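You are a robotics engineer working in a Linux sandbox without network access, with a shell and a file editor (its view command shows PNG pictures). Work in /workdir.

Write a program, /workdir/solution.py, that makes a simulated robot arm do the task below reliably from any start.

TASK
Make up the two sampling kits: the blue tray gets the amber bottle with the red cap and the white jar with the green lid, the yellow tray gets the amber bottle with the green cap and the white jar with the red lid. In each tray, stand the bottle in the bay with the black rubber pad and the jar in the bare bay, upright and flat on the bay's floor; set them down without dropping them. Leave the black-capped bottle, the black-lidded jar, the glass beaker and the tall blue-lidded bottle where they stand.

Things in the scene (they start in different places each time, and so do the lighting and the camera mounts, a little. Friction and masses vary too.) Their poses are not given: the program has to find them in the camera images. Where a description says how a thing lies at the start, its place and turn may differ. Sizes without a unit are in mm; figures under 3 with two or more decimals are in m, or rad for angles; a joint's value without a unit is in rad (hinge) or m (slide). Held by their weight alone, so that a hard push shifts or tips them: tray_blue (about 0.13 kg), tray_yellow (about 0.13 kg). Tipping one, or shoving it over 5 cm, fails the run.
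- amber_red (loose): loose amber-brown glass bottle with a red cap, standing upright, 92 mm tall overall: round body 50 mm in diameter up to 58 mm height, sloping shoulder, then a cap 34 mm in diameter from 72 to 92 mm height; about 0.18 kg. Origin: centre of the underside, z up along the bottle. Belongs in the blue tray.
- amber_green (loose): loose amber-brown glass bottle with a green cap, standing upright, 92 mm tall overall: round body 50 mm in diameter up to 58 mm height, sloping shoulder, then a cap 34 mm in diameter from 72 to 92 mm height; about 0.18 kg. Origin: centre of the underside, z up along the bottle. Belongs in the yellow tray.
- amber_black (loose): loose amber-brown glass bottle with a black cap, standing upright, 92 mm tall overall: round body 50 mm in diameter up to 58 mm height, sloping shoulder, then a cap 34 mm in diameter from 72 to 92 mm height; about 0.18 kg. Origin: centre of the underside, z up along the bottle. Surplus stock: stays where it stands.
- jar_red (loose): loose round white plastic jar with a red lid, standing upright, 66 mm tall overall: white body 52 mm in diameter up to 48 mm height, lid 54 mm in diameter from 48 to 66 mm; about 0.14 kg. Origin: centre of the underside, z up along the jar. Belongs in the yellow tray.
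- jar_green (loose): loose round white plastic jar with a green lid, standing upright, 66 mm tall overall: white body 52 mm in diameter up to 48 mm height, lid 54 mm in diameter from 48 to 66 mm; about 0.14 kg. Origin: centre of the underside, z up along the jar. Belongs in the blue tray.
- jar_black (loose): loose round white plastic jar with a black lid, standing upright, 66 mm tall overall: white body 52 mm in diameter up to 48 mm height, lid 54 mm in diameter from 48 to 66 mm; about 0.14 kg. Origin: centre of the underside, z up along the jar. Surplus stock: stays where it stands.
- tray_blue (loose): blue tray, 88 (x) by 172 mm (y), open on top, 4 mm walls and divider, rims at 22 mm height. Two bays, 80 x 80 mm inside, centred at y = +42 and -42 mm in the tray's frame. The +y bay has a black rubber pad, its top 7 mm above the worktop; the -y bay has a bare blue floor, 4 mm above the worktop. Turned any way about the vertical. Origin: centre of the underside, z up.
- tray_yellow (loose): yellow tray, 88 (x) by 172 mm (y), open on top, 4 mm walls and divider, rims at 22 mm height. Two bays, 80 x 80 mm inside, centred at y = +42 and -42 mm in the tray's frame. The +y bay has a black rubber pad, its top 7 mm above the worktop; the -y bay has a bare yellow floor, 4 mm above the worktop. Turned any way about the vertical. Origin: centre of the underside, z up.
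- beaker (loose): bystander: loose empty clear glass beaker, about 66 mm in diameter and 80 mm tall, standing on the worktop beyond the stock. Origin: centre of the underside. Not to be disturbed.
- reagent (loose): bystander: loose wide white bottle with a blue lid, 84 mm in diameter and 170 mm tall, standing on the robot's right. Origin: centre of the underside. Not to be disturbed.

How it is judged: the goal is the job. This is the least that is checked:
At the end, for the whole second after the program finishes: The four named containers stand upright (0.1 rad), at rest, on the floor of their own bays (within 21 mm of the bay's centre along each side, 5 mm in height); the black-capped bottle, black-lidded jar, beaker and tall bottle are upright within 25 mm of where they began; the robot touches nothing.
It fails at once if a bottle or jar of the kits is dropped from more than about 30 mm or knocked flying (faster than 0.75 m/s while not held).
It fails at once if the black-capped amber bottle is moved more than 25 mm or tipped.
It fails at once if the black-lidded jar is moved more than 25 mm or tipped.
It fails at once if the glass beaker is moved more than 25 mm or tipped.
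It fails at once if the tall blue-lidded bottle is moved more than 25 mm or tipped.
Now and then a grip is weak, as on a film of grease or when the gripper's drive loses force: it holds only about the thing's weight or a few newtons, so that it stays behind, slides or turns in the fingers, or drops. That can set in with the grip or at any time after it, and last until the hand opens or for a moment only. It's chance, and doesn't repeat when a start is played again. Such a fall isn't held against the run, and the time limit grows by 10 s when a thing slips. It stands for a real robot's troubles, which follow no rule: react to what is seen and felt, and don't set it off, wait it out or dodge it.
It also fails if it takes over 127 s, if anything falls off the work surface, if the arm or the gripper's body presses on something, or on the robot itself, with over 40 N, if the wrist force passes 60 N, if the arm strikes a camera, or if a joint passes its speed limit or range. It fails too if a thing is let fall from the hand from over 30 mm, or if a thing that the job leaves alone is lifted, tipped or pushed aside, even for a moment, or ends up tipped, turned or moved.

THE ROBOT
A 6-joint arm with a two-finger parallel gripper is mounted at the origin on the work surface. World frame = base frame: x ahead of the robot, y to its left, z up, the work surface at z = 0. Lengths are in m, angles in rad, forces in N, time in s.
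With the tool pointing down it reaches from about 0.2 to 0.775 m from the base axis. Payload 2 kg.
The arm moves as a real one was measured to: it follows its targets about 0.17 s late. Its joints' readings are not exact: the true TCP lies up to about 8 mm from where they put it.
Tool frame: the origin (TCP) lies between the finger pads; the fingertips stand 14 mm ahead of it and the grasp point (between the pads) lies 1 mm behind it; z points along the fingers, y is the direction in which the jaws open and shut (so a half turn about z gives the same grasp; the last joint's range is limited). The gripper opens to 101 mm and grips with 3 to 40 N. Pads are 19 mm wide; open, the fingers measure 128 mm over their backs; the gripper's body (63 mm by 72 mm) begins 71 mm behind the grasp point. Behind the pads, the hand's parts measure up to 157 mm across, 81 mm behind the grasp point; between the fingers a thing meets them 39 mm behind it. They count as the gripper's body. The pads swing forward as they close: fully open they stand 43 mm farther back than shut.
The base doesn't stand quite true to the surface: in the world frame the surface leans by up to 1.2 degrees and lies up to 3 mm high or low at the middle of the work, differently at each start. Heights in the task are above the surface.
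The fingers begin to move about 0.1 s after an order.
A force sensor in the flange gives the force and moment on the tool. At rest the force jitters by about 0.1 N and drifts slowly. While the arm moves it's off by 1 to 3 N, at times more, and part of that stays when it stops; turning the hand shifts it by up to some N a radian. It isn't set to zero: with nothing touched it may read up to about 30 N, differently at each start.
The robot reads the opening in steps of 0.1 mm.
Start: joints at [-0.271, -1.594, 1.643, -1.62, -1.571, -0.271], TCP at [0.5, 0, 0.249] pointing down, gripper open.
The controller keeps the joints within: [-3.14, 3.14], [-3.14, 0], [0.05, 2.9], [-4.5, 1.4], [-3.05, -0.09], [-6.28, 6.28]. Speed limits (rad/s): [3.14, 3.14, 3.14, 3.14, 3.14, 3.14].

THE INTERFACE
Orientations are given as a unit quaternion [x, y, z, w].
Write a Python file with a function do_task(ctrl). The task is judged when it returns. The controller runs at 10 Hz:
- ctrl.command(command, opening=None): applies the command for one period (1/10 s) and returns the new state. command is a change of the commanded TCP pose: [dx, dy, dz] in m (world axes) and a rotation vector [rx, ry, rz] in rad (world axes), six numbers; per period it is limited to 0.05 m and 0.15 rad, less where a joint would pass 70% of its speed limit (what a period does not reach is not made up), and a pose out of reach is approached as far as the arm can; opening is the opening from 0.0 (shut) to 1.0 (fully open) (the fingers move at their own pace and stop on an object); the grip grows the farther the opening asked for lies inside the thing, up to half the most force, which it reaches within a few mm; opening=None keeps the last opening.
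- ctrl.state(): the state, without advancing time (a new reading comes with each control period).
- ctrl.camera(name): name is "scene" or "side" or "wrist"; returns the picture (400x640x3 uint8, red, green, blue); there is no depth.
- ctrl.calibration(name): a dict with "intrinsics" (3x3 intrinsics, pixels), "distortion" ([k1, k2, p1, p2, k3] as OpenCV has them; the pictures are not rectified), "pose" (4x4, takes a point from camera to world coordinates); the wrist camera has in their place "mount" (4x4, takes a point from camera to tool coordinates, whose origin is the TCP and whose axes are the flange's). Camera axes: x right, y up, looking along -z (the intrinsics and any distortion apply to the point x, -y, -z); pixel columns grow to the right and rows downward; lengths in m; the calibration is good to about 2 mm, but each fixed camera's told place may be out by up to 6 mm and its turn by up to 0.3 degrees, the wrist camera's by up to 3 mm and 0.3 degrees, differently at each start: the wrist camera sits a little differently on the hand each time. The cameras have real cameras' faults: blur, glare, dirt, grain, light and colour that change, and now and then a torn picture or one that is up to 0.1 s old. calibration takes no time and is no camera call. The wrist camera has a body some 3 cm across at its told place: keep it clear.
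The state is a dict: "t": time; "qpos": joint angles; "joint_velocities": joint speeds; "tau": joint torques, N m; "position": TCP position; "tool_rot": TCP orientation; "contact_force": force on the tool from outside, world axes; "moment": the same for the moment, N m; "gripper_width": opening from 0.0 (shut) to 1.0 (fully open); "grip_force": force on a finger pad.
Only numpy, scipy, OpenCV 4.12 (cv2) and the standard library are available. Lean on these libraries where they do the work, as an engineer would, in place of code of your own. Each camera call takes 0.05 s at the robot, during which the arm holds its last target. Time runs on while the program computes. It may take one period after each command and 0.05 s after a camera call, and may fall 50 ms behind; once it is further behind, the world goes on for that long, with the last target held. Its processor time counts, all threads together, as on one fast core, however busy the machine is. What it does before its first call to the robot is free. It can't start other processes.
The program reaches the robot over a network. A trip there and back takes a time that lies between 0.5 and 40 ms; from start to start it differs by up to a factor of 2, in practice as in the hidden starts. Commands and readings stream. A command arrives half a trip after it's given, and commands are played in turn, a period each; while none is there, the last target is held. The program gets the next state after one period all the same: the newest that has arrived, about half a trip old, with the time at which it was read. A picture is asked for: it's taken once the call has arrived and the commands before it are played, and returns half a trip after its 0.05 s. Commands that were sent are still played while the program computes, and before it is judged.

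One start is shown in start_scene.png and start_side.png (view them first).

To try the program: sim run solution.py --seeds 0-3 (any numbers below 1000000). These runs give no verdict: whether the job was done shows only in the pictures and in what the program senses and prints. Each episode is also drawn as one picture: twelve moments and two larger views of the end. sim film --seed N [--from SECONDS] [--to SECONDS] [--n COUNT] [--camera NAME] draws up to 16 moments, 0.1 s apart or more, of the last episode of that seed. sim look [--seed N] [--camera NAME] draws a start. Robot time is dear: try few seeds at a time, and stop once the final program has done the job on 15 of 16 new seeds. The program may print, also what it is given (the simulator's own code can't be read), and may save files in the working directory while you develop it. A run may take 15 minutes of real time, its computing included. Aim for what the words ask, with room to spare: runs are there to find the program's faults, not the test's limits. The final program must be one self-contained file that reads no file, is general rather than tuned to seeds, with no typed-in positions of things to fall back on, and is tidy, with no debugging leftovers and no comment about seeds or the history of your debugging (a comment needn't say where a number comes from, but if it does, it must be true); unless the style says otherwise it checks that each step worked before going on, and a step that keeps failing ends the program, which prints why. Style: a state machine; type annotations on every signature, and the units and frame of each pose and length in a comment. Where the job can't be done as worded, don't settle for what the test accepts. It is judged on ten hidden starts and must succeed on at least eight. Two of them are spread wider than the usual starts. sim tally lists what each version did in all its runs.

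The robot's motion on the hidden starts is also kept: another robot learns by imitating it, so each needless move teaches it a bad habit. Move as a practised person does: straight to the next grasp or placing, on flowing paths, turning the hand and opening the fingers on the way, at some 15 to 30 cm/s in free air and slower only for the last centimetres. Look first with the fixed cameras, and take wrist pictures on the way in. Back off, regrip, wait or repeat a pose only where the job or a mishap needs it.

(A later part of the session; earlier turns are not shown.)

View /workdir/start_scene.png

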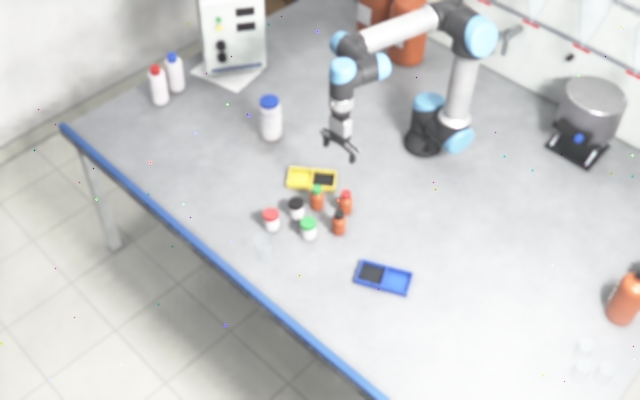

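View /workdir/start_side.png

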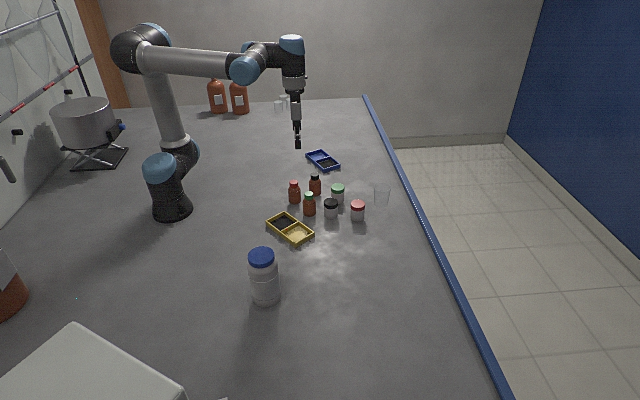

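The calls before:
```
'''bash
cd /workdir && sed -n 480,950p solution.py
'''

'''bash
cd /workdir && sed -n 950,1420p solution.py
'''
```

```text
                clear: Array) -> Fit:
    """Fit the outline of a convex model (m, world axes) to the edge of a colour.

    The model starts at position (m, world), and may move along the slides and turn about the
    hinges (rows of unit vectors, world). Only the pixels where clear is 1 are used.
    """
    n = len(slides)
    pose = np.zeros(n + len(hinges))  # m along each slide, then rad about each hinge
    unit = np.append(np.full(n, 0.01), np.full(len(hinges), 0.2))  # the solver's first steps
    rows = np.arange(OUTLINE_POINTS)

    def pixels(points: Array, at: Array) -> Array:
        return view.project(points @ cv2.Rodrigues(at[n:] @ hinges)[0].T + position + at[:n] @ slides)

    for reach in (26, 8, 3):  # pixels searched to each side of the outline
        corners = pixels(model, pose)
        hull = cv2.convexHull(corners.astype(np.float32), returnPoints=False).ravel()
        hull = np.append(hull, hull[0])
        sides = np.diff(corners[hull], axis=0)
        lengths = np.linalg.norm(sides, axis=1) + 1e-9
        knots = np.append(0.0, np.cumsum(lengths))
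        along = (rows + 0.5) / OUTLINE_POINTS * knots[-1]
        points = np.column_stack([np.interp(along, knots, axis) for axis in model[hull].T])
        outward = (sides[:, ::-1] * (1, -1) / lengths[:, None])[np.searchsorted(knots, along) - 1]

        steps = np.arange(-reach - 3, reach + 3.1, 0.5)
        rays = pixels(points, pose)[:, None] + steps[:, None] * outward[:, None]
        unhidden = cv2.erode(sample(clear, rays), np.ones((1, 13)), borderValue=0) > 0.99
        drop = unhidden * cv2.filter2D(sample(view.evidence(colour), rays), -1,
                                       np.sign(np.arange(6, -7, -1))[None] / 6)
        best = np.argmax(drop * (1.0 - 0.3 * abs(steps) / reach), axis=1)
        seen = drop[rows, best] > 0.15
        if seen.sum() < 12:
            return Fit(position, np.zeros(3), 0.0, 0.0)
        points, outward, edges = points[seen], outward[seen], rays[rows, best][seen]
        if reach == 3:
            edges = sharpen_edges(view, sharpen_edges(view, edges, outward), outward)
        # While the edges are still unsure, the height is held closer to where it was expected.
        leeway = np.append(0.02 + abs(slides[:, 2]) * (0.01 / np.sqrt(reach) - 0.02), np.full(len(hinges), 0.15))

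        def misfit(step: Array) -> Array:
            trial = pose + step * unit
            return np.append(np.sum((pixels(points, trial) - edges) * outward, axis=1), trial / leeway)

        fit = least_squares(misfit, np.zeros(len(pose)), loss="cauchy", f_scale=max(reach / 5, 0.8),
                            max_nfev=8, ftol=1e-3)
        pose = pose + fit.x * unit
    on_edge = np.count_nonzero(abs(fit.fun[:len(points)]) < 1.5)
    return Fit(position + pose[:n] @ slides, pose[n:] @ hinges, on_edge / OUTLINE_POINTS,
               on_edge / np.count_nonzero(unhidden.any(axis=1)))


def sharpen_edges(view: View, edges: Array, outward: Array) -> Array:
    """Move edge pixels along their normals to where the colour changes fastest."""
    steps = np.arange(-2.5, 2.6, 0.5)
    colours = sample(view.image, edges[:, None] + steps[:, None] * outward[:, None])
    change = np.sum(np.diff(colours - colours.mean(axis=2, keepdims=True), axis=1) ** 2, axis=2) + 1e-9
    return edges + (change @ (steps[1:] - 0.25) / change.sum(axis=1))[:, None] * outward


def slide_to_height(view: View, point: Array, height: float) -> Array:
    """The point (m, world) moved along its line of sight to a height (m, world)."""
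    return view.eye + (point - view.eye) * (height - view.eye[2]) / (point[2] - view.eye[2])


def locate_cap(view: View, container: Container, may_lean: bool = False) -> Container | None:
    """The container as its cap shows it, or None if that is not about where expected."""
    shape, expected = container.shape, container.at(container.shape.height)
    across = container.lean.as_matrix().T[:2]  # unit vectors (world) square to its axis
    hinges = across if may_lean and shape is JAR else FIXED
    fit = Fit(expected, np.zeros(3), 0.0, 0.0)
    for depth in (shape.height - shape.cap_base, 0.0):  # its side may mirror another colour: then its top alone
        model = container.lean.apply(cylinder(shape.cap_radius - FACETS, -depth, 0.0))
        trial = fit_outline(view, container.colour, model, expected, FREE, hinges, view.clear)
        if trial.agreement > fit.agreement and trial.coverage > 0.3:
            fit = trial
        if fit.agreement > 0.75:
            break
    if fit.agreement < 0.5 or abs(fit.position[2] - expected[2]) > 0.03:
        return None
    # Its distance comes from its apparent size; from far off, the expected height counts for more.
    distance = np.linalg.norm(fit.position - view.eye)
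    sight, doubt = (fit.position - view.eye) / distance, (distance / 0.28) ** 4
    top = fit.position + sight * (expected[2] - fit.position[2]) * sight[2] * doubt / (1.0 + doubt * sight[2] ** 2)
    if may_lean and shape is BOTTLE:  # its cap is too small to show a lean, but its body does
        clear = view.clear.copy()
        view.erase(clear, container.lean.apply(cylinder(0.021, -0.030, 0.0)) + top)
        model = container.lean.apply(cylinder(shape.radius - FACETS, -shape.height, shape.body_top - shape.height))
        fit = fit_outline(view, "amber", model, top, FIXED, across, clear)
    axis = Rotation.from_rotvec(fit.turn).apply(container.axis)
    return replace(container, position=top - shape.height * axis, axis=axis)


def measure_slide(view: View, held: Container, jaws: Array) -> float:
    """How far (m) a held container has slid down in the fingers; jaws: their direction (world).

    The pads hide the sides of its cap, so that the cap's size tells nothing here.
    """
    shape = held.shape
    model = held.lean.apply(cylinder(shape.cap_radius - FACETS, shape.cap_base, shape.height))
    fit = fit_outline(view, held.colour, model, held.position, np.array([UP, jaws]), FIXED, view.clear)
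    slide = held.position[2] - fit.position[2]
    return float(slide) if fit.agreement > 0.6 and 0.004 < slide < GRIP_DEPTH + OVERREACH else 0.0


def measure_swing(view: View, held: Container, pivot: float, jaws: Array) -> Array:
    """The axis (world) of a held container that may have swung about the jaws' direction (world),
    being gripped at pivot (m above its underside)."""
    shape = held.shape
    if shape is BOTTLE:
        colour, model, slides = "amber", cylinder(shape.radius - FACETS, 0.0, shape.body_top), jaws[None]
    else:
        colour, model = held.colour, cylinder(shape.cap_radius - FACETS, shape.cap_base, shape.height)
        slides = np.array([jaws, held.axis])
    downward = jaws * np.sign(np.cross(held.axis, UP) @ jaws)  # gravity swings it about this
    best, axis = 0.4, held.axis
    for swing in Rotation.from_rotvec(np.outer((0.0, 0.25, 0.5, 0.75), downward)):
        fit = fit_outline(view, colour, (swing * held.lean).apply(model - pivot * UP), held.at(pivot),
                          slides, jaws[None], view.clear)
        if fit.agreement > best:
            best, axis = fit.agreement, (Rotation.from_rotvec(fit.turn) * swing).apply(held.axis)
    return axis


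def locate_tray(view: View, tray: Tray, hiding: list[Container]) -> Tray | None:
    """The tray as this view has it, or None if too little of it shows past the containers."""
    clear = view.clear.copy()
    for container in hiding:
        shape = container.shape
        view.erase(clear, container.in_world(cylinder(shape.radius + 0.004, 0.0, shape.height)))
    fit = fit_outline(view, tray.colour, posed(TRAY_BOX, np.zeros(3), tray.yaw), tray.position,
                      FREE, UP[None], clear)
    if fit.coverage < 0.25 or fit.agreement < 0.5 or np.linalg.norm(fit.position - tray.position) > 0.035:
        return None
    height = tray.position[2] + 0.5 * fit.coverage * (fit.position[2] - tray.position[2])
    return Tray(tray.colour, slide_to_height(view, fit.position, height), tray.yaw + fit.turn[2])


# ------------------------------------------------- finding a container that fell

def find_fallen(views: list[View], container: Container) -> Container | None:
    """A container wherever it is and however it leans, or None if its cap is not to be seen.

    The other containers must have been explained in the views.
    """
    shape = container.shape
    middle = (shape.cap_base + shape.height) / 2  # m, of the cap above the underside
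    sightings = [(*peak(sum(view.match(container.colour, z, ring(0.0, shape.cap_radius)) for view in views),
                        SEARCHED), z) for z in np.arange(0.025, 0.11, 0.015)]
    cell, found, height = max(sightings, key=lambda sighting: sighting[1])
    if found < 0.5:
        return None
    start = cell + height * UP  # m, world: the cap's middle
    cap = cylinder(shape.cap_radius - FACETS, shape.cap_base, shape.height)
    body = np.vstack([cylinder(shape.radius - FACETS, 0.0, shape.body_top), cylinder(0.014, 0.0, shape.cap_base)])

    windows = []  # for each view: a window's corner (pixels), and each pixel's vote for cap and for body
    for view in views:
        centre, size = view.project(start).round(), 301 if view.on_wrist else 91
        if not (0 < centre[0] < PICTURE_SIZE[0] and 0 < centre[1] < PICTURE_SIZE[1]):
            continue
        coloured = view.evidence(container.colour)
        amber = 0.5 * (2 * view.evidence("amber") - view.clear) if shape is BOTTLE else 0.0 * coloured
        weight = 0.2 if view.on_wrist else 1.0
        votes = [cv2.getRectSubPix(weight * layer, (size, size), tuple(centre))
                 for layer in (2.5 * coloured - view.clear, amber)]
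        windows.append((view, centre - size // 2, votes))

    def lying_as(guess: Array) -> Container:
        """guess: the cap's shift (cm, world) and the axis's swing from upright (0.3 rad)."""
        axis = Rotation.from_rotvec(np.append(0.3 * guess[3:], 0.0)).apply(UP)
        return replace(container, position=start + 0.01 * guess[:3] - middle * axis, axis=axis)

    def misfit(guess: Array) -> float:
        trial = lying_as(guess)
        parts, total = (trial.in_world(cap), trial.in_world(body)), 0.0
        for view, corner, votes in windows:
            canvas = np.zeros(votes[0].shape, np.uint8)
            cap_in_front = (view.eye - trial.at(shape.cap_base)) @ trial.axis > 0
            for part in (1, 0) if cap_in_front else (0, 1):
                outline = cv2.convexHull(((view.project(parts[part]) - corner) * 16).astype(np.int32))
                cv2.fillConvexPoly(canvas, outline, part + 1, shift=4)
            total += votes[0][canvas == 1].sum() + votes[1][canvas == 2].sum()
        return -float(total)

    def refine(guess: Array, step: float, budget: int) -> Array:
        simplex = np.vstack([guess, guess + step * np.eye(5)])
        return minimize(misfit, guess, method="Nelder-Mead",
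                        options={"initial_simplex": simplex, "maxfev": budget}).x

    guesses = [np.array([0, 0, 0, swing * np.cos(a), swing * np.sin(a)]) / 0.3
               for swing in (0.3, 0.9, np.pi / 2) for a in np.radians(np.arange(0, 360, 30))]
    best = min((refine(guess, 0.8, 90) for guess in sorted(guesses, key=misfit)[:5]), key=misfit)
    return lying_as(refine(refine(best, 0.5, 150), 0.25, 150))


# ---------------------------------------------------------------------- motion

PERIOD = 0.1          # s, of the controller
SPEED = 0.27          # m/s in free air, with the hand empty
LOADED_SPEED = 0.21   # m/s in free air, with a container
ACCELERATION = 0.8    # m/s^2 along a path
TURN_ARM = np.array([0.45, 0.45, 0.24])  # m of path that one rad about world x, y, z counts as
SMOOTHING = 0.09      # s, time constant with which the arm rounds off its targets
BUMP_FORCE = 15.0     # N that shows a collision
MARGIN = 0.018        # m kept between the hand or its load and other things

# The arm's links (m), those of a UR5e.
SHOULDER_HEIGHT, WRIST_OFFSET, WRIST_LINK, WRIST_TO_TCP = 0.1625, 0.1333, 0.0997, 0.319
ARM_SPAN = (0.24, 0.805)  # m, least and most from the shoulder to the forearm's end


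@dataclass
class Pose:
    position: Array     # m, world: the TCP
    rotation: Rotation  # tool frame to world


@dataclass
class Path:
    """TCP targets, one for each period."""
    positions: Array     # m, world
    rotations: Rotation  # tool frame to world
    clear_at: int        # the first step at which the hand has left its starting place


def gaps(centres: Array, radii: Array, obstacles: Array) -> Array:
    """Gap (m) from each set of spheres (m, world) to each obstacle.

    Obstacles are upright cylinders: rows of x, y, top, radius (m, world).
    """
    offsets = centres[:, :, None] - obstacles[:, :3]
    beside = np.hypot(offsets[..., 0], offsets[..., 1]) - obstacles[:, 3]
    return np.min(np.hypot(beside.clip(0.0), offsets[..., 2].clip(0.0)) - radii[:, None], axis=1)


def separation(positions: Array, rotations: Rotation, spheres: Array, obstacles: Array) -> Array:
    """Gap (m) from spheres (m, tool frame) at each TCP pose to each obstacle."""
    turned = spheres[:, :3] @ rotations.as_matrix().reshape(-1, 3, 3).transpose(0, 2, 1)
    return gaps(positions[:, None] + turned, spheres[:, 3], obstacles)


def arm_room(positions: Array, rotations: Rotation, obstacles: Array, spare: float) -> Array:
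    """Gap (m) from the arm's wrist joints to the nearest obstacle at each TCP pose; -1 where the
    arm is within spare (m) of being stretched out or folded up, or its wrist nearly straight."""
    fingers = rotations.apply(UP).reshape(-1, 3)
    last_joint = positions - WRIST_TO_TCP * fingers  # m, world
    out = np.maximum(np.linalg.norm(last_joint[:, :2], axis=1), WRIST_OFFSET)
    swing = np.arctan2(last_joint[:, 1], last_joint[:, 0]) - np.arcsin(WRIST_OFFSET / out)
    aside = np.c_[-np.sin(swing), np.cos(swing), np.zeros(len(swing))]  # the elbow's axis
    back = np.cross(aside, fingers)
    bent = np.linalg.norm(back, axis=1, keepdims=True) + 1e-9
    first_joint = last_joint + WRIST_LINK * back / bent
    forearm_end = first_joint - WRIST_OFFSET * aside
    span = np.linalg.norm(forearm_end - SHOULDER_HEIGHT * UP, axis=1)
    room = np.minimum(gaps(np.stack([last_joint, first_joint, forearm_end], axis=1), np.full(3, 0.065), obstacles).min(axis=1),
                      first_joint[:, 2] - 0.09)
    usable = (span > ARM_SPAN[0] + spare) & (span < ARM_SPAN[1] - spare) & (bent[:, 0] > 0.4) & (out > 0.17 + spare)
    return np.where(usable, room, -1.0)


def arch(start: Pose, goal: Pose, rise: float, drop: float, speeds: tuple[float, float], step: float) -> Path:
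    """Up by rise (m), across while turning, down by drop (m), with rounded corners.

    It is sampled every step (s); speeds (m/s) are those on the way and on arriving.
    """
    top_speed, end_speed = speeds
    turn = (goal.rotation * start.rotation.inv()).as_rotvec()
    turn_length = np.linalg.norm(turn * TURN_ARM) + 1e-9
    first, last = np.append(start.position, 0.0), np.append(goal.position, turn_length)
    lift = np.append(UP, 0.0)
    leave, arrive = first + rise * lift, last + drop * lift
    across = np.linalg.norm(arrive - leave) + 1e-9
    inward = (arrive - leave) * min(0.5, 0.07 / across)
    t = np.linspace(0.0, 1.0, 12)[:, None]

    def corner(a: Array, b: Array, c: Array) -> Array:
        return (1 - t) ** 2 * a + 2 * t * (1 - t) * b + t ** 2 * c

    line = np.vstack([first, corner(leave - min(0.55 * rise, 0.07) * lift, leave, leave + inward),
                      corner(arrive - inward, arrive, arrive - min(0.5 * drop, 0.07) * lift), last])
    knots = np.append(0.0, np.cumsum(np.linalg.norm(np.diff(line, axis=0), axis=1) + 1e-9))
    done = np.linspace(0.0, knots[-1], 200)
    left = knots[-1] - done
    speed = np.minimum(np.sqrt(0.03 ** 2 + 2 * ACCELERATION * done), np.hypot(end_speed, np.sqrt(0.25 * left + 3 * left ** 2)))
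    times = np.append(0.0, np.cumsum(np.diff(done) / np.minimum(speed[1:], top_speed)))
    count = max(int(np.ceil(times[-1] / step)), 1)
    reached = np.interp(np.arange(1, count + 1) / count * times[-1], times, done)
    points = np.column_stack([np.interp(reached, knots, axis) for axis in line.T])
    rotations = Rotation.from_rotvec(points[:, 3:] / turn_length * turn) * start.rotation
    return Path(points[:, :3], rotations, int(np.searchsorted(reached, rise + 0.02)))


def in_line(positions: Array, rotations: Rotation, pose: Pose, slack: float) -> Array:
    """Whether TCP poses lie straight above or below a pose, within a slack (m)."""
    return ((np.linalg.norm((positions - pose.position)[..., :2], axis=-1) < slack)
            & ((rotations * pose.rotation.inv()).magnitude() < 0.04))


def plan(start: Pose, goal: Pose, leaving: Array, arriving: Array, obstacles: Array,
         least_drop: float, speeds: tuple[float, float]) -> Path:
    """The lowest arch that keeps clear of the obstacles and comes down by least_drop (m) or more.

    leaving, arriving: the hand and its load as spheres (m, tool frame) at the two ends.
    """
    at_ends = np.minimum(separation(start.position[None], start.rotation, leaving, obstacles),
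                         separation(goal.position[None], goal.rotation, arriving, obstacles))[0]
    needed = np.where(at_ends < 0.002, MARGIN, np.minimum(MARGIN, 0.7 * at_ends))
    keep = np.exp(-PERIOD / 2 / SMOOTHING)
    least_rise = 0.0 if start.position[2] > obstacles[:, 2].max() + 0.02 else 0.05  # m
    extras = (0.0, 0.012, 0.025, 0.04, 0.055, 0.07, 0.09, 0.11, 0.14, 0.2)  # m
    for up, down in sorted(itertools.product(extras, extras), key=lambda extra: np.hypot(*extra)):
        path = arch(start, goal, least_rise + up, least_drop + down, speeds, PERIOD / 2)
        actual = start.position + lfilter([1 - keep], [1, -keep], path.positions - start.position, axis=0)
        early, late = slice(path.clear_at + 4), slice(path.clear_at + 4, None)
        room = np.vstack([separation(actual[part], path.rotations[part], spheres, obstacles)
                          for part, spheres in ((early, leaving), (late, arriving)) if len(actual[part])])
        at_an_end = in_line(actual, path.rotations, start, 0.004) | in_line(actual, path.rotations, goal, 0.004)
        if np.all(room[~at_an_end] >= needed) and arm_room(actual, path.rotations, obstacles, 0.0).min() > 0.0:
            return arch(start, goal, least_rise + up, least_drop + down, speeds, PERIOD)
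    raise TaskError("there is no clear way to the next grasp or placing")


def choose_pose(point: Array, held_at: Array, rotations: Rotation, present: Rotation,
                spheres: Array, obstacles: Array) -> Pose | None:
    """Out of the given orientations, the pose that brings held_at (m, tool frame) to a point
    (m, world) with room for the hand and little turning; None if none has room."""
    positions = point - rotations.apply(held_at)
    room = np.minimum(separation(positions, rotations, spheres, obstacles).min(axis=1),
                      arm_room(positions, rotations, obstacles, spare=0.025))
    merit = np.minimum(room, 0.024) - 0.006 * (rotations * present.inv()).magnitude()
    best = int(np.argmax(np.where(room > 0.0, merit, -np.inf)))
    return Pose(positions[best], rotations[best]) if room[best] > 0.0 else None


class Robot:
    """The arm, the gripper and the cameras, and what was last asked of them."""

    def __init__(self, ctrl: Any) -> None:
        self.ctrl = ctrl
        self.cameras = {name: Camera(ctrl.calibration(name)) for name in ("scene", "side", "wrist")}
        self.state = ctrl.state()
        self.target = self.pose
        self.opening = MAX_WIDTH  # m, asked of the gripper with every step
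        self.recent_forces: deque[Array] = deque([self.force], maxlen=8)  # N, world, before this period

    @property
    def pose(self) -> Pose:
        return Pose(np.array(self.state["position"]), Rotation.from_quat(self.state["tool_rot"]))

    @property
    def width(self) -> float:
        """The gripper's opening as read (m)."""
        return float(np.clip(self.state["gripper_width"], 0.0, 1.0)) * MAX_WIDTH

    @property
    def jaws(self) -> Array:
        """The direction (unit vector, world) in which the jaws open."""
        return self.pose.rotation.apply((0.0, 1.0, 0.0))

    @property
    def grip_force(self) -> float:
        """Force on a finger pad (N)."""
        return float(self.state["grip_force"])

    @property
    def force(self) -> Array:
        """Force on the tool (N, world), with the sensor's offset."""
        return np.array(self.state["contact_force"])

    @property
    def usual_force(self) -> Array:
        """What the force (N, world) has read of late; the sensor's offset wanders."""
        return np.median(self.recent_forces, axis=0)

    @property
    def bumped(self) -> bool:
        return bool(np.linalg.norm(self.force - self.usual_force) > BUMP_FORCE)

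    def step(self, target: Pose | None = None) -> None:
        """One period toward a pose; None keeps the last."""
        target = target or self.target
        shift = target.position - self.target.position
        turn = (target.rotation * self.target.rotation.inv()).as_rotvec()
        scale = 1.0 / max(1.0, np.linalg.norm(shift) / 0.04, np.linalg.norm(turn) / 0.14)
        self.recent_forces.append(self.force)
        self.state = self.ctrl.command(np.append(shift, turn) * scale, self.opening / MAX_WIDTH)
        self.target = Pose(self.target.position + shift * scale,
                           Rotation.from_rotvec(turn * scale) * self.target.rotation)

    def shift(self, offset: Array) -> None:
        """One period, moving the target by an offset (m, world)."""
        self.step(Pose(self.target.position + offset, self.target.rotation))

    def follow(self, path: Path, goal: Callable[[], Array] | None = None,
               opening: float | None = None) -> Iterator[float]:
        """Play a path, bending it to end at goal() (m, world) and taking up an opening (m) on
        the way. After each period, yields the length (m) of path still to be commanded."""
        end = path.positions[-1]
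        lengths = np.linalg.norm(np.diff(path.positions, axis=0, append=end[None]), axis=1)
        bend = np.zeros(3)  # m, world
        for i, left in enumerate(np.cumsum(lengths[::-1])[::-1]):
            if i >= min(path.clear_at, len(lengths) - 3):
                self.opening = opening or self.opening
                wanted = goal() - end - bend if goal else np.zeros(3)
                bend += wanted / max(1.0, np.linalg.norm(wanted) / 0.008)
            self.step(Pose(path.positions[i] + bend, path.rotations[i]))
            yield float(left)

    def play(self, path: Path) -> None:
        for _ in self.follow(path):
            pass

    def rise(self, height: float) -> None:
        """Raise the hand by a height (m)."""
        raised = Pose(self.target.position + height * UP, self.target.rotation)
        self.play(arch(self.target, raised, 0.0, 0.0, (SPEED, 0.08), PERIOD))

    def back_off(self) -> None:
        """Take back what the arm has not yet done, and lift the hand a little."""
        self.step(Pose(self.pose.position + 0.005 * UP, self.pose.rotation))
        self.rise(0.015)

    def settle(self) -> None:
        """Wait for the arm to stand still, and take where it stands as the target."""
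        for _ in range(10):
            self.step()
            if np.max(np.abs(self.state["joint_velocities"])) < 0.015:
                break
        self.target = self.pose

    def open(self, width: float) -> None:
        """Open the fingers to a width (m) and wait for them."""
        self.opening = width
        for _ in range(12):
            if self.width > width - 0.004:
                return
            self.step()
        raise TaskError("the fingers do not open")

    def look(self, name: str, frames: int = 1) -> View:
        """A view from a camera; several frames, to be taken at rest, are merged."""
        self.state = self.ctrl.state()
        tool = np.eye(4)
        tool[:3, :3], tool[:3, 3] = self.pose.rotation.as_matrix(), self.pose.position
        pictures = [self.ctrl.camera(name) for _ in range(frames)]
        picture = pictures[0] if frames == 1 else np.mean(pictures, axis=0, dtype=np.float32)
        return View(self.cameras[name], picture, tool, self.width)

    def look_round(self) -> list[View]:
        """Views from the scene, side and wrist cameras, to be taken at rest."""
        return [self.look("scene", 2), self.look("side", 3), self.look("wrist")]


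# --------------------------------------------------------------------- the job

MAX_MISHAPS = 5      # with any one container
FIRM_GRIP = 14.0     # N on a pad; a sound grip has about 20
EASE = 0.0002        # m of extra opening that halves the grip, for a soft set-down
TOUCH_FORCE = 3.0    # N, up on the tool, that shows a set-down
FEEL_FROM = 0.004    # m above a floor from where the load is lowered by feel
FEEL_SPEED = 0.02    # m/s
SEARCH_HEIGHT = 0.2  # m, world z of the TCP when looking for a fallen container


class State(Enum):
    SURVEY = auto()
    CHOOSE = auto()
    REACH = auto()
    GRIP = auto()
    CARRY = auto()
```

```text
    CARRY = auto()
    SET_DOWN = auto()
    RELEASE = auto()
    INSPECT = auto()
    PUT_ASIDE = auto()    # the grip has gone weak
    RECOVER = auto()      # the container has left the fingers
    SEARCH = auto()       # the container is not where it was expected
    LIFT_TIPPED = auto()  # the container was gripped lying down
    DONE = auto()


class KitJob:
    """The state machine: each state's method does its step, checks it and names the next."""

    def __init__(self, ctrl: Any) -> None:
        self.robot = Robot(ctrl)
        self.containers: dict[str, Container] = {}
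        self.trays: dict[str, Tray] = {}
        self.todo = list(KITS)
        self.mishaps = dict.fromkeys(KITS, 0)
        self.searched: set[str] = set()  # the containers that have been looked for afresh
        self.hold = Hold(0.0, 0.0, 0.0)  # on the item; chosen with each grasp
        self.hang = np.zeros(3)       # m, tool frame: the held container's underside
        self.hang_axis = -UP          # unit vector, tool frame: the held container's axis
        self.picked_at = np.zeros(3)  # m, world: where its underside was when it was gripped
        self.floor = 0.0              # m, world z: what it is being set down on
        self.free_force = 0.0         # N, world z: the reading while it hangs free

    def run(self) -> None:
        steps = {State.SURVEY: self.survey, State.CHOOSE: self.choose, State.REACH: self.reach,
                 State.GRIP: self.grip, State.CARRY: self.carry, State.SET_DOWN: self.set_down,
                 State.RELEASE: self.release, State.INSPECT: self.inspect, State.PUT_ASIDE: self.put_aside,
                 State.RECOVER: self.recover, State.SEARCH: self.search, State.LIFT_TIPPED: self.lift_tipped}
        state = State.SURVEY
        while state is not State.DONE:
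            state = steps[state]()

    # ---- what the states share

    @property
    def item(self) -> Container:
        """The container being worked on."""
        return self.containers[self.todo[0]]

    def report(self, message: str) -> None:
        print(f"{self.robot.state['t']:5.1f} s  {message}")

    def mishap(self, trouble: str, remedy: State) -> State:
        """Count a mishap with the item, and give up if there have been too many."""
        self.report(f"{self.item.name}: {trouble}")
        self.mishaps[self.item.name] += 1
        if self.mishaps[self.item.name] > MAX_MISHAPS:
            raise TaskError(f"{self.item.name} keeps failing; last, {trouble}")
        return remedy

    def bay(self, container: Container) -> Array:
        """Centre of the floor of a container's bay (m, world)."""
        return self.trays[KITS[container.name]].bay(container.shape)

    def in_bay(self, container: Container) -> bool:
        """Whether a container stands within its bay's walls and on its floor."""
        yaw = self.trays[KITS[container.name]].yaw
        offset = abs(posed(container.position - self.bay(container), np.zeros(3), -yaw))  # m, tray frame
        return bool(max(offset[:2]) < BAY_HALF - container.shape.radius + 0.004 and offset[2] < 0.012
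                    and container.tilt < STANDING)

    def obstacles(self, without: Container | None = None) -> Array:
        """Everything on the worktop as upright cylinders: x, y, top, radius (m, world)."""
        rows = [(*tray.bay(shape)[:2], tray.position[2] + TRAY_RIM, 0.060)
                for tray in self.trays.values() for shape in BAY_FLOOR]
        for thing in self.containers.values():
            if thing is not without:
                shape, bulge = thing.shape, np.sin(thing.tilt) * UP
                rows += [(*(thing.at(height) + radius * bulge), radius) for height, radius in (
                    (shape.height, shape.cap_radius), ((shape.body_top + shape.cap_base) / 2, shape.radius),
                    (shape.body_top / 3, shape.radius))]
        return np.array(rows)

    def track_load(self) -> bool:
        """Move the item along with the hand; False if it is no longer between the fingers."""
        if abs(self.robot.width - self.hold.width) > 0.004:
            return False
        pose = self.robot.pose
        self.item.position = pose.position + pose.rotation.apply(self.hang)
        self.item.axis = pose.rotation.apply(self.hang_axis)
        return True

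    def check_slide(self, view: View) -> None:
        """Allow for the item having slid down in the fingers."""
        self.item.position = self.item.position - measure_slide(view, self.item, self.robot.jaws) * UP
        self.take_hang()

    def swing_item(self, axis: Array) -> None:
        """Note that the held item has turned about the gripped point to an axis (world)."""
        item, pivot = self.item, self.hold.height
        item.position, item.axis = item.at(pivot) - pivot * axis, axis
        self.take_hang()

    def take_hang(self) -> None:
        """Note the item's pose in the tool frame."""
        pose = self.robot.pose
        self.hang, self.hang_axis = pose.rotation.inv().apply([self.item.position - pose.position, self.item.axis])

    def ease_grip(self) -> None:
        """Lighten a firm grip, so that the item slides rather than presses when it lands."""
        if self.robot.grip_force > FIRM_GRIP and self.robot.opening < self.robot.width - SQUEEZE / 2:
            self.robot.opening = self.robot.width + EASE

    def choose_grasp(self) -> Pose | None:
        """Choose the hold on the item, and a pose for it from which the item can be stood in its
        bay. A tipped item is taken with the hand leaning toward its cap, so that the hand need
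        not lie flat to set it down."""
        item, present = self.item, self.robot.target.rotation
        options = [ALL_ROUND * POINTING_DOWN]
        if item.tilt >= STANDING:
            hinge = item.lean.as_rotvec() / item.tilt
            square = turns(np.arctan2(item.axis[1], item.axis[0]) + np.array([0.0, np.pi])) * POINTING_DOWN
            square = square[np.argsort((square * present.inv()).magnitude())]
            options = [Rotation.from_rotvec(hinge * min(item.tilt, lean)) * square[i:i + 1]
                       for lean in (0.8, 0.6, 1.0, 0.4, 0.25, 0.1) for i in (0, 1)]
        for hold, rotations in itertools.product(holds(item), options):
            if hold.height < item.shape.body_top and rotations[0].apply(-UP) @ item.axis > np.cos(0.7):
                continue  # its cap would meet the hand
            self.hold = hold
            hand = np.vstack([hand_spheres(hold.open_width), hand_spheres(hold.width)])
            grasp = choose_pose(item.at(hold.height), hold.point, rotations, present, hand,
                                self.obstacles(without=item))
            if grasp is not None:
                hang = grasp.rotation.inv().apply(item.position - grasp.position)
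                if self.choose_placing(grasp.rotation, item.axis, hang) is not None:
                    return grasp
        return None

    def choose_placing(self, rotation: Rotation, axis: Array, hang: Array) -> Pose | None:
        """A pose that holds the item upright just above its bay's floor, if the hand's rotation
        and the item's axis (world) are as given now, and its underside is at hang (m, tool frame)."""
        upright = replace(self.item, axis=axis).lean.inv() * rotation
        worktop = (0.0, 0.0, self.bay(self.item)[2], 1.0)
        return choose_pose(self.bay(self.item) + FEEL_FROM * UP, hang, ALL_ROUND * upright, rotation,
                           hand_spheres(self.hold.open_width), np.vstack([self.obstacles(without=self.item), worktop]))

    def spot_to_put_aside(self) -> Array | None:
        """A free place (m, world) on the worktop that the item can go straight down to."""
        robot, item = self.robot, self.item
        if item.tilt >= STANDING:
            return None
        if np.linalg.norm((item.position - self.picked_at)[:2]) < 0.006:
            return self.picked_at
        place = robot.target.position + robot.target.rotation.apply(self.hang)
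        place[2] = min(self.picked_at[2], self.trays[KITS[item.name]].position[2])
        room = separation((place - robot.target.rotation.apply(self.hang))[None], robot.target.rotation,
                          self.with_load(hand_spheres(self.hold.open_width)), self.obstacles(without=item))
        return place if room.min() > 0.010 else None

    def with_load(self, hand: Array) -> Array:
        """The hand's spheres with those of the held item (m, tool frame)."""
        load = load_spheres(self.item.shape)
        load[:, :3] = self.hang + Rotation.align_vectors([self.hang_axis], [UP])[0].apply(load[:, :3])
        return np.vstack([hand, load])

    def confirm_standing(self, view: View, within: float) -> bool:
        """Whether a wrist view shows the item upright, its cap within a distance (m) of where
        expected; if so, note where it stands."""
        item = self.item
        upright = replace(item, position=item.at(item.shape.height) - item.shape.height * UP, axis=UP)
        fix = locate_cap(view, upright)
        if fix is None or np.linalg.norm(fix.position - upright.position) > within:
            return False
        leaning = locate_cap(view, fix, may_lean=True)
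        if leaning is not None and leaning.tilt >= STANDING:
            return False
        item.position, item.axis = fix.position, UP
        return True

    def accept_item(self) -> State:
        """With the item located and the hand open: finished if it is in its bay, else again."""
        item = self.item
        if not self.in_bay(item):
            return State.REACH
        self.report(f"{item.name} stands in the {KITS[item.name]} tray")
        self.todo.pop(0)
        return State.CHOOSE

    # ---- the states of the job

    def survey(self) -> State:
        """Map the worktop from where the arm stands."""
        for attempts_left in (2, 1, 0):
            views = self.robot.look_round()
            try:
                self.containers, self.trays = map_worktop(views, sharp=views[1])
                break
            except TaskError:
                if not attempts_left:
                    raise
        return State.CHOOSE

    def choose(self) -> State:
        """Order what is left for short empty moves and little carrying over other things."""
        if not self.todo:
            return State.INSPECT

        def cost(order: tuple[str, ...]) -> float:
            places = {name: c.position[:2] for name, c in self.containers.items()}  # m, world
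            hand, total = self.robot.target.position[:2], 0.0
            for name in order:
                start, end = places.pop(name), self.bay(self.containers[name])[:2]
                others, line = np.array(list(places.values())) - start, end - start
                nearest = np.clip(others @ line / (line @ line + 1e-9), 0.0, 1.0)[:, None] * line
                crossed = np.count_nonzero(np.linalg.norm(others - nearest, axis=1) < 0.07)
                total += np.linalg.norm(start - hand) + 0.15 * crossed
                hand = places[name] = end
            return total

        self.todo = list(min(itertools.permutations(self.todo), key=cost))
        return State.REACH

    def reach(self) -> State:
        """Bring the open fingers round the item, correcting by wrist pictures."""
        robot, item = self.robot, self.item
        grasp = self.choose_grasp()
        if grasp is None:
            if len(self.todo) == 1:
                raise TaskError(f"there is no room, or no reach, to grip {item.name} and stand it in its bay")
            remedy = self.mishap("there is no room to move it yet", State.REACH)
            self.todo.append(self.todo.pop(0))
            return remedy

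        def goal() -> Array:
            return item.at(self.hold.height) - grasp.rotation.apply(self.hold.point)

        if in_line(robot.target.position, robot.target.rotation, grasp, 0.008):
            path = arch(robot.target, grasp, 0.0, 0.0, (SPEED, 0.03), PERIOD)
        else:
            path = plan(robot.target, grasp, hand_spheres(robot.width), hand_spheres(self.hold.open_width),
                        self.obstacles(), least_drop=0.06, speeds=(SPEED, 0.03))
        marks = [0.08, 0.045, 0.012]  # m before the end at which a picture is due
        tops: list[Array] = []  # m, world: where the pictures have put the cap's top
        tipped = item.tilt >= STANDING
        for left in robot.follow(path, goal, self.hold.open_width):
            if robot.bumped:
                robot.back_off()
                return self.mishap("the hand bumped into something", State.SEARCH)
            if marks and left < marks[0]:
                fix = locate_cap(robot.look("wrist"), item, may_lean=tipped)
                if fix is not None:  # a picture may be old, so a fix must agree with another
                    tops.append(fix.at(item.shape.height))
                    if len(tops) == 1 or np.linalg.norm(tops[-1] - tops[-2]) < 0.005:
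                        marks.pop(0)
                    top = np.median(tops[-3:], axis=0) if len(tops) > 2 else tops[-1]
                    item.position, item.axis = top - item.shape.height * fix.axis, fix.axis
                elif not tops and left < 0.04 and item.name not in self.searched:
                    return self.mishap("its cap is not where it was expected", State.SEARCH)
        while np.linalg.norm(error := goal() - robot.target.position) > 0.0015:
            robot.shift(error / max(1.0, np.linalg.norm(error) / 0.005))
        if np.linalg.norm(robot.pose.position - robot.target.position) > 0.012:
            robot.settle()
            if np.linalg.norm(goal() - robot.target.position) > 0.003:
                return self.mishap("the arm fell short of it", State.REACH)
        return State.GRIP

    def grip(self) -> State:
        """Close on the item, and check by opening and force that it is held."""
        robot, item = self.robot, self.item
        robot.opening = self.hold.width - SQUEEZE
        for _ in range(7):
            robot.step()
            if robot.grip_force > FIRM_GRIP:
                break
        self.picked_at = item.position
        self.take_hang()
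        if not self.track_load():
            return self.mishap("the fingers did not close on it", State.SEARCH)
        if robot.grip_force < FIRM_GRIP:
            robot.open(self.hold.open_width)
            return self.mishap("the grip is weak", State.GRIP)
        return State.CARRY if item.tilt < STANDING else State.LIFT_TIPPED

    def carry(self) -> State:
        """Take the item, upright, to just above its bay's floor, correcting by wrist pictures."""
        robot, item = self.robot, self.item
        colour, obstacles = KITS[item.name], self.obstacles(without=item)
        above = self.choose_placing(robot.target.rotation, robot.target.rotation.apply(self.hang_axis), self.hang)
        if above is None:
            raise TaskError(f"there is no room, or no reach, to set {item.name} in its bay")

        def goal() -> Array:
            return self.bay(item) + FEEL_FROM * UP - above.rotation.apply(self.hang)

        load = self.with_load(hand_spheres(robot.width))
        worktop = (0.0, 0.0, self.trays[colour].position[2], 1.0)
        path = plan(robot.target, above, load, load, np.vstack([obstacles, worktop]),
                    least_drop=0.04, speeds=(LOADED_SPEED, FEEL_SPEED))
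        marks = [0.09, 0.045]  # m before the end at which a picture is due
        seen = False
        for left in robot.follow(path, goal):
            if not self.track_load():
                return self.mishap("it slipped out of the fingers", State.RECOVER)
            self.free_force = float(robot.usual_force[2])
            if left < 0.04 and robot.force[2] - self.free_force > 2 * TOUCH_FORCE:
                break
            if robot.bumped:
                robot.back_off()
                return self.mishap("it bumped into something", State.CARRY)
            if left < 0.04:
                self.ease_grip()
            elif left > 0.06 and robot.grip_force < FIRM_GRIP and self.spot_to_put_aside() is not None:
                return self.mishap("the grip has gone weak", State.PUT_ASIDE)
            if marks and 0.015 < left < marks[0]:
                view = robot.look("wrist")
                self.check_slide(view)
                tray = locate_tray(view, self.trays[colour], list(self.containers.values()))
                if tray is not None:  # a picture may be old, so a fix must agree with another
                    if not seen or np.linalg.norm(tray.bay(item.shape) - self.bay(item)) < 0.005:
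                        marks.pop(0)
                    self.trays[colour], seen = tray, True
        self.floor = self.bay(item)[2]
        return State.SET_DOWN

    def set_down(self) -> State:
        """Lower the item until the floor takes its weight."""
        robot, item = self.robot, self.item
        while True:
            if not self.track_load():
                return self.mishap("it slipped out of the fingers", State.RECOVER)
            # In a weak grip it slides up without a push to be felt, but it stands by then.
            if robot.force[2] - self.free_force > TOUCH_FORCE or item.position[2] < self.floor - 0.013:
                break
            self.ease_grip()
            robot.shift(-FEEL_SPEED * PERIOD * UP)
        if item.position[2] > self.floor + 0.011:
            robot.shift((robot.pose.position[2] - robot.target.position[2]) * UP)
            self.check_slide(robot.look("wrist"))
            if item.position[2] > self.floor + 0.011:
                robot.opening = self.hold.width - SQUEEZE
                robot.step()
                return self.mishap("it came down on something", State.CARRY)
        return State.RELEASE

    def release(self) -> State:
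        """Open the fingers, and check with the wrist camera where the item stands."""
        robot, item = self.robot, self.item
        robot.opening = self.hold.open_width
        robot.shift((robot.pose.position[2] + 0.001 - robot.target.position[2]) * UP)  # stop pressing
        robot.open(self.hold.open_width)
        item.position[2] = max(item.position[2], self.floor - 0.004)
        for _ in range(2):
            if self.confirm_standing(robot.look("wrist"), within=0.012):
                return self.accept_item()
        return self.mishap("it does not stand as it was set down", State.SEARCH)

    def inspect(self) -> State:
        """Lift the hand clear, and check that all four containers are still in their bays."""
        self.robot.rise(0.08)
        self.robot.settle()
        views = self.robot.look_round()
        for name in KITS:
            container = self.containers[name]
            _, found = peak(container_score(views, container.shape, container.colour),
                            ~farther_than(0.025, container.position))
            if found < 0.4:
                self.todo = [name]
                return self.mishap("it is not to be seen in its bay", State.SEARCH)
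        self.report("both kits are made up")
        return State.DONE

    # ---- the states that follow a mishap

    def put_aside(self) -> State:
        """Bring the item down on the worktop before it falls, to be gripped afresh."""
        robot = self.robot
        place = self.spot_to_put_aside()
        self.floor = place[2]
        goal = place + FEEL_FROM * UP - robot.target.rotation.apply(self.hang)
        while True:
            way = goal - robot.target.position
            self.ease_grip()
            robot.shift(np.append(way[:2], np.clip(0.6 * way[2], -0.025, 0.0)))
            if not self.track_load():
                return State.RECOVER
            if way[2] > -0.005 or robot.force[2] - self.free_force > 2 * TOUCH_FORCE:
                return State.SET_DOWN

    def lift_tipped(self) -> State:
        """Lift an item that was gripped lying down, and see how far its weight swings it."""
        robot, item = self.robot, self.item
        square = item.axis - (item.axis @ robot.jaws) * robot.jaws  # the pads have squared it up
        self.swing_item(square / np.linalg.norm(square))
        robot.rise(0.06)
        robot.settle()
        if not self.track_load():
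            return self.mishap("it slipped out of the fingers", State.SEARCH)
        self.swing_item(measure_swing(robot.look("wrist"), item, self.hold.height, robot.jaws))
        return State.CARRY

    def recover(self) -> State:
        """Stop, open the hand and look whether the item stands below where it slipped."""
        robot, item = self.robot, self.item
        robot.opening = self.hold.open_width
        robot.settle()
        robot.open(self.hold.open_width)
        over_bay = np.linalg.norm((item.position - self.bay(item))[:2]) < BAY_HALF
        floor = self.bay(item)[2] if over_bay else self.picked_at[2]  # m, world z
        item.position = np.append(item.position[:2], floor)
        if (item.tilt < STANDING and self.confirm_standing(robot.look("wrist"), within=0.03)
                and abs(item.position[2] - floor) < 0.006):
            return self.accept_item()
        return State.SEARCH

    def search(self) -> State:
        """Find the item with all the cameras, the wrist camera above it, once it lies still."""
        robot, item = self.robot, self.item
        robot.open(max(self.hold.open_width, robot.opening))
        if robot.target.rotation.apply(UP)[2] < -0.99:  # the hand points straight down
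            robot.rise(max(SEARCH_HEIGHT - robot.target.position[2], 0.005))
        else:
            self.hover_over(item.at(item.shape.height))
        before = np.full(3, np.inf)  # m, world: where its cap was at the last look
        for _ in range(6):
            robot.settle()
            views = robot.look_round()
            for other in self.containers.values():
                if other is not item and other.shape in BAY_FLOOR:
                    explain(views, other)
            found = find_fallen(views, item)
            if found is None:
                continue
            item.position, item.axis = found.position, found.axis
            cap = item.at(item.shape.height)
            if np.linalg.norm((cap - robot.target.position)[:2]) > 0.07:
                self.hover_over(cap)
            elif item.tilt < 1.5 * STANDING and self.confirm_standing(views[2], within=0.012):
                break
            elif np.linalg.norm(cap - before) < 0.008:
                break
            before = cap
        else:
            raise TaskError(f"{item.name} is not to be found lying still")
        if item.tilt > 2.0:
            raise TaskError(f"{item.name} has landed upside down")
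        if item.tilt < STANDING:
            item.position, item.axis = item.at(item.shape.height) - item.shape.height * UP, UP
        self.report(f"{item.name} is found {'standing' if item.tilt < STANDING else 'tipped over'}")
        self.searched.add(item.name)
        tray = self.trays[KITS[item.name]]  # the fall may have shifted it
        self.trays[tray.colour] = locate_tray(views[2], tray, list(self.containers.values())) or tray
        return self.accept_item()

    def hover_over(self, point: Array) -> None:
        """Bring the hand, pointing down, to the search height over a point (m, world)."""
        robot, hand = self.robot, hand_spheres(self.robot.width)
        over = choose_pose(np.append(point[:2], SEARCH_HEIGHT), np.zeros(3), ALL_ROUND * POINTING_DOWN,
                           robot.target.rotation, hand, self.obstacles())
        if over is None:
            raise TaskError(f"{self.item.name} has gone out of reach")
        robot.play(plan(robot.target, over, hand, hand, self.obstacles(), least_drop=0.0, speeds=(SPEED, 0.05)))


def do_task(ctrl: Any) -> None:
    cv2.setNumThreads(1)
    try:
        KitJob(ctrl).run()
    except TaskError as error:
        print(f"Stopped: {error}")
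```

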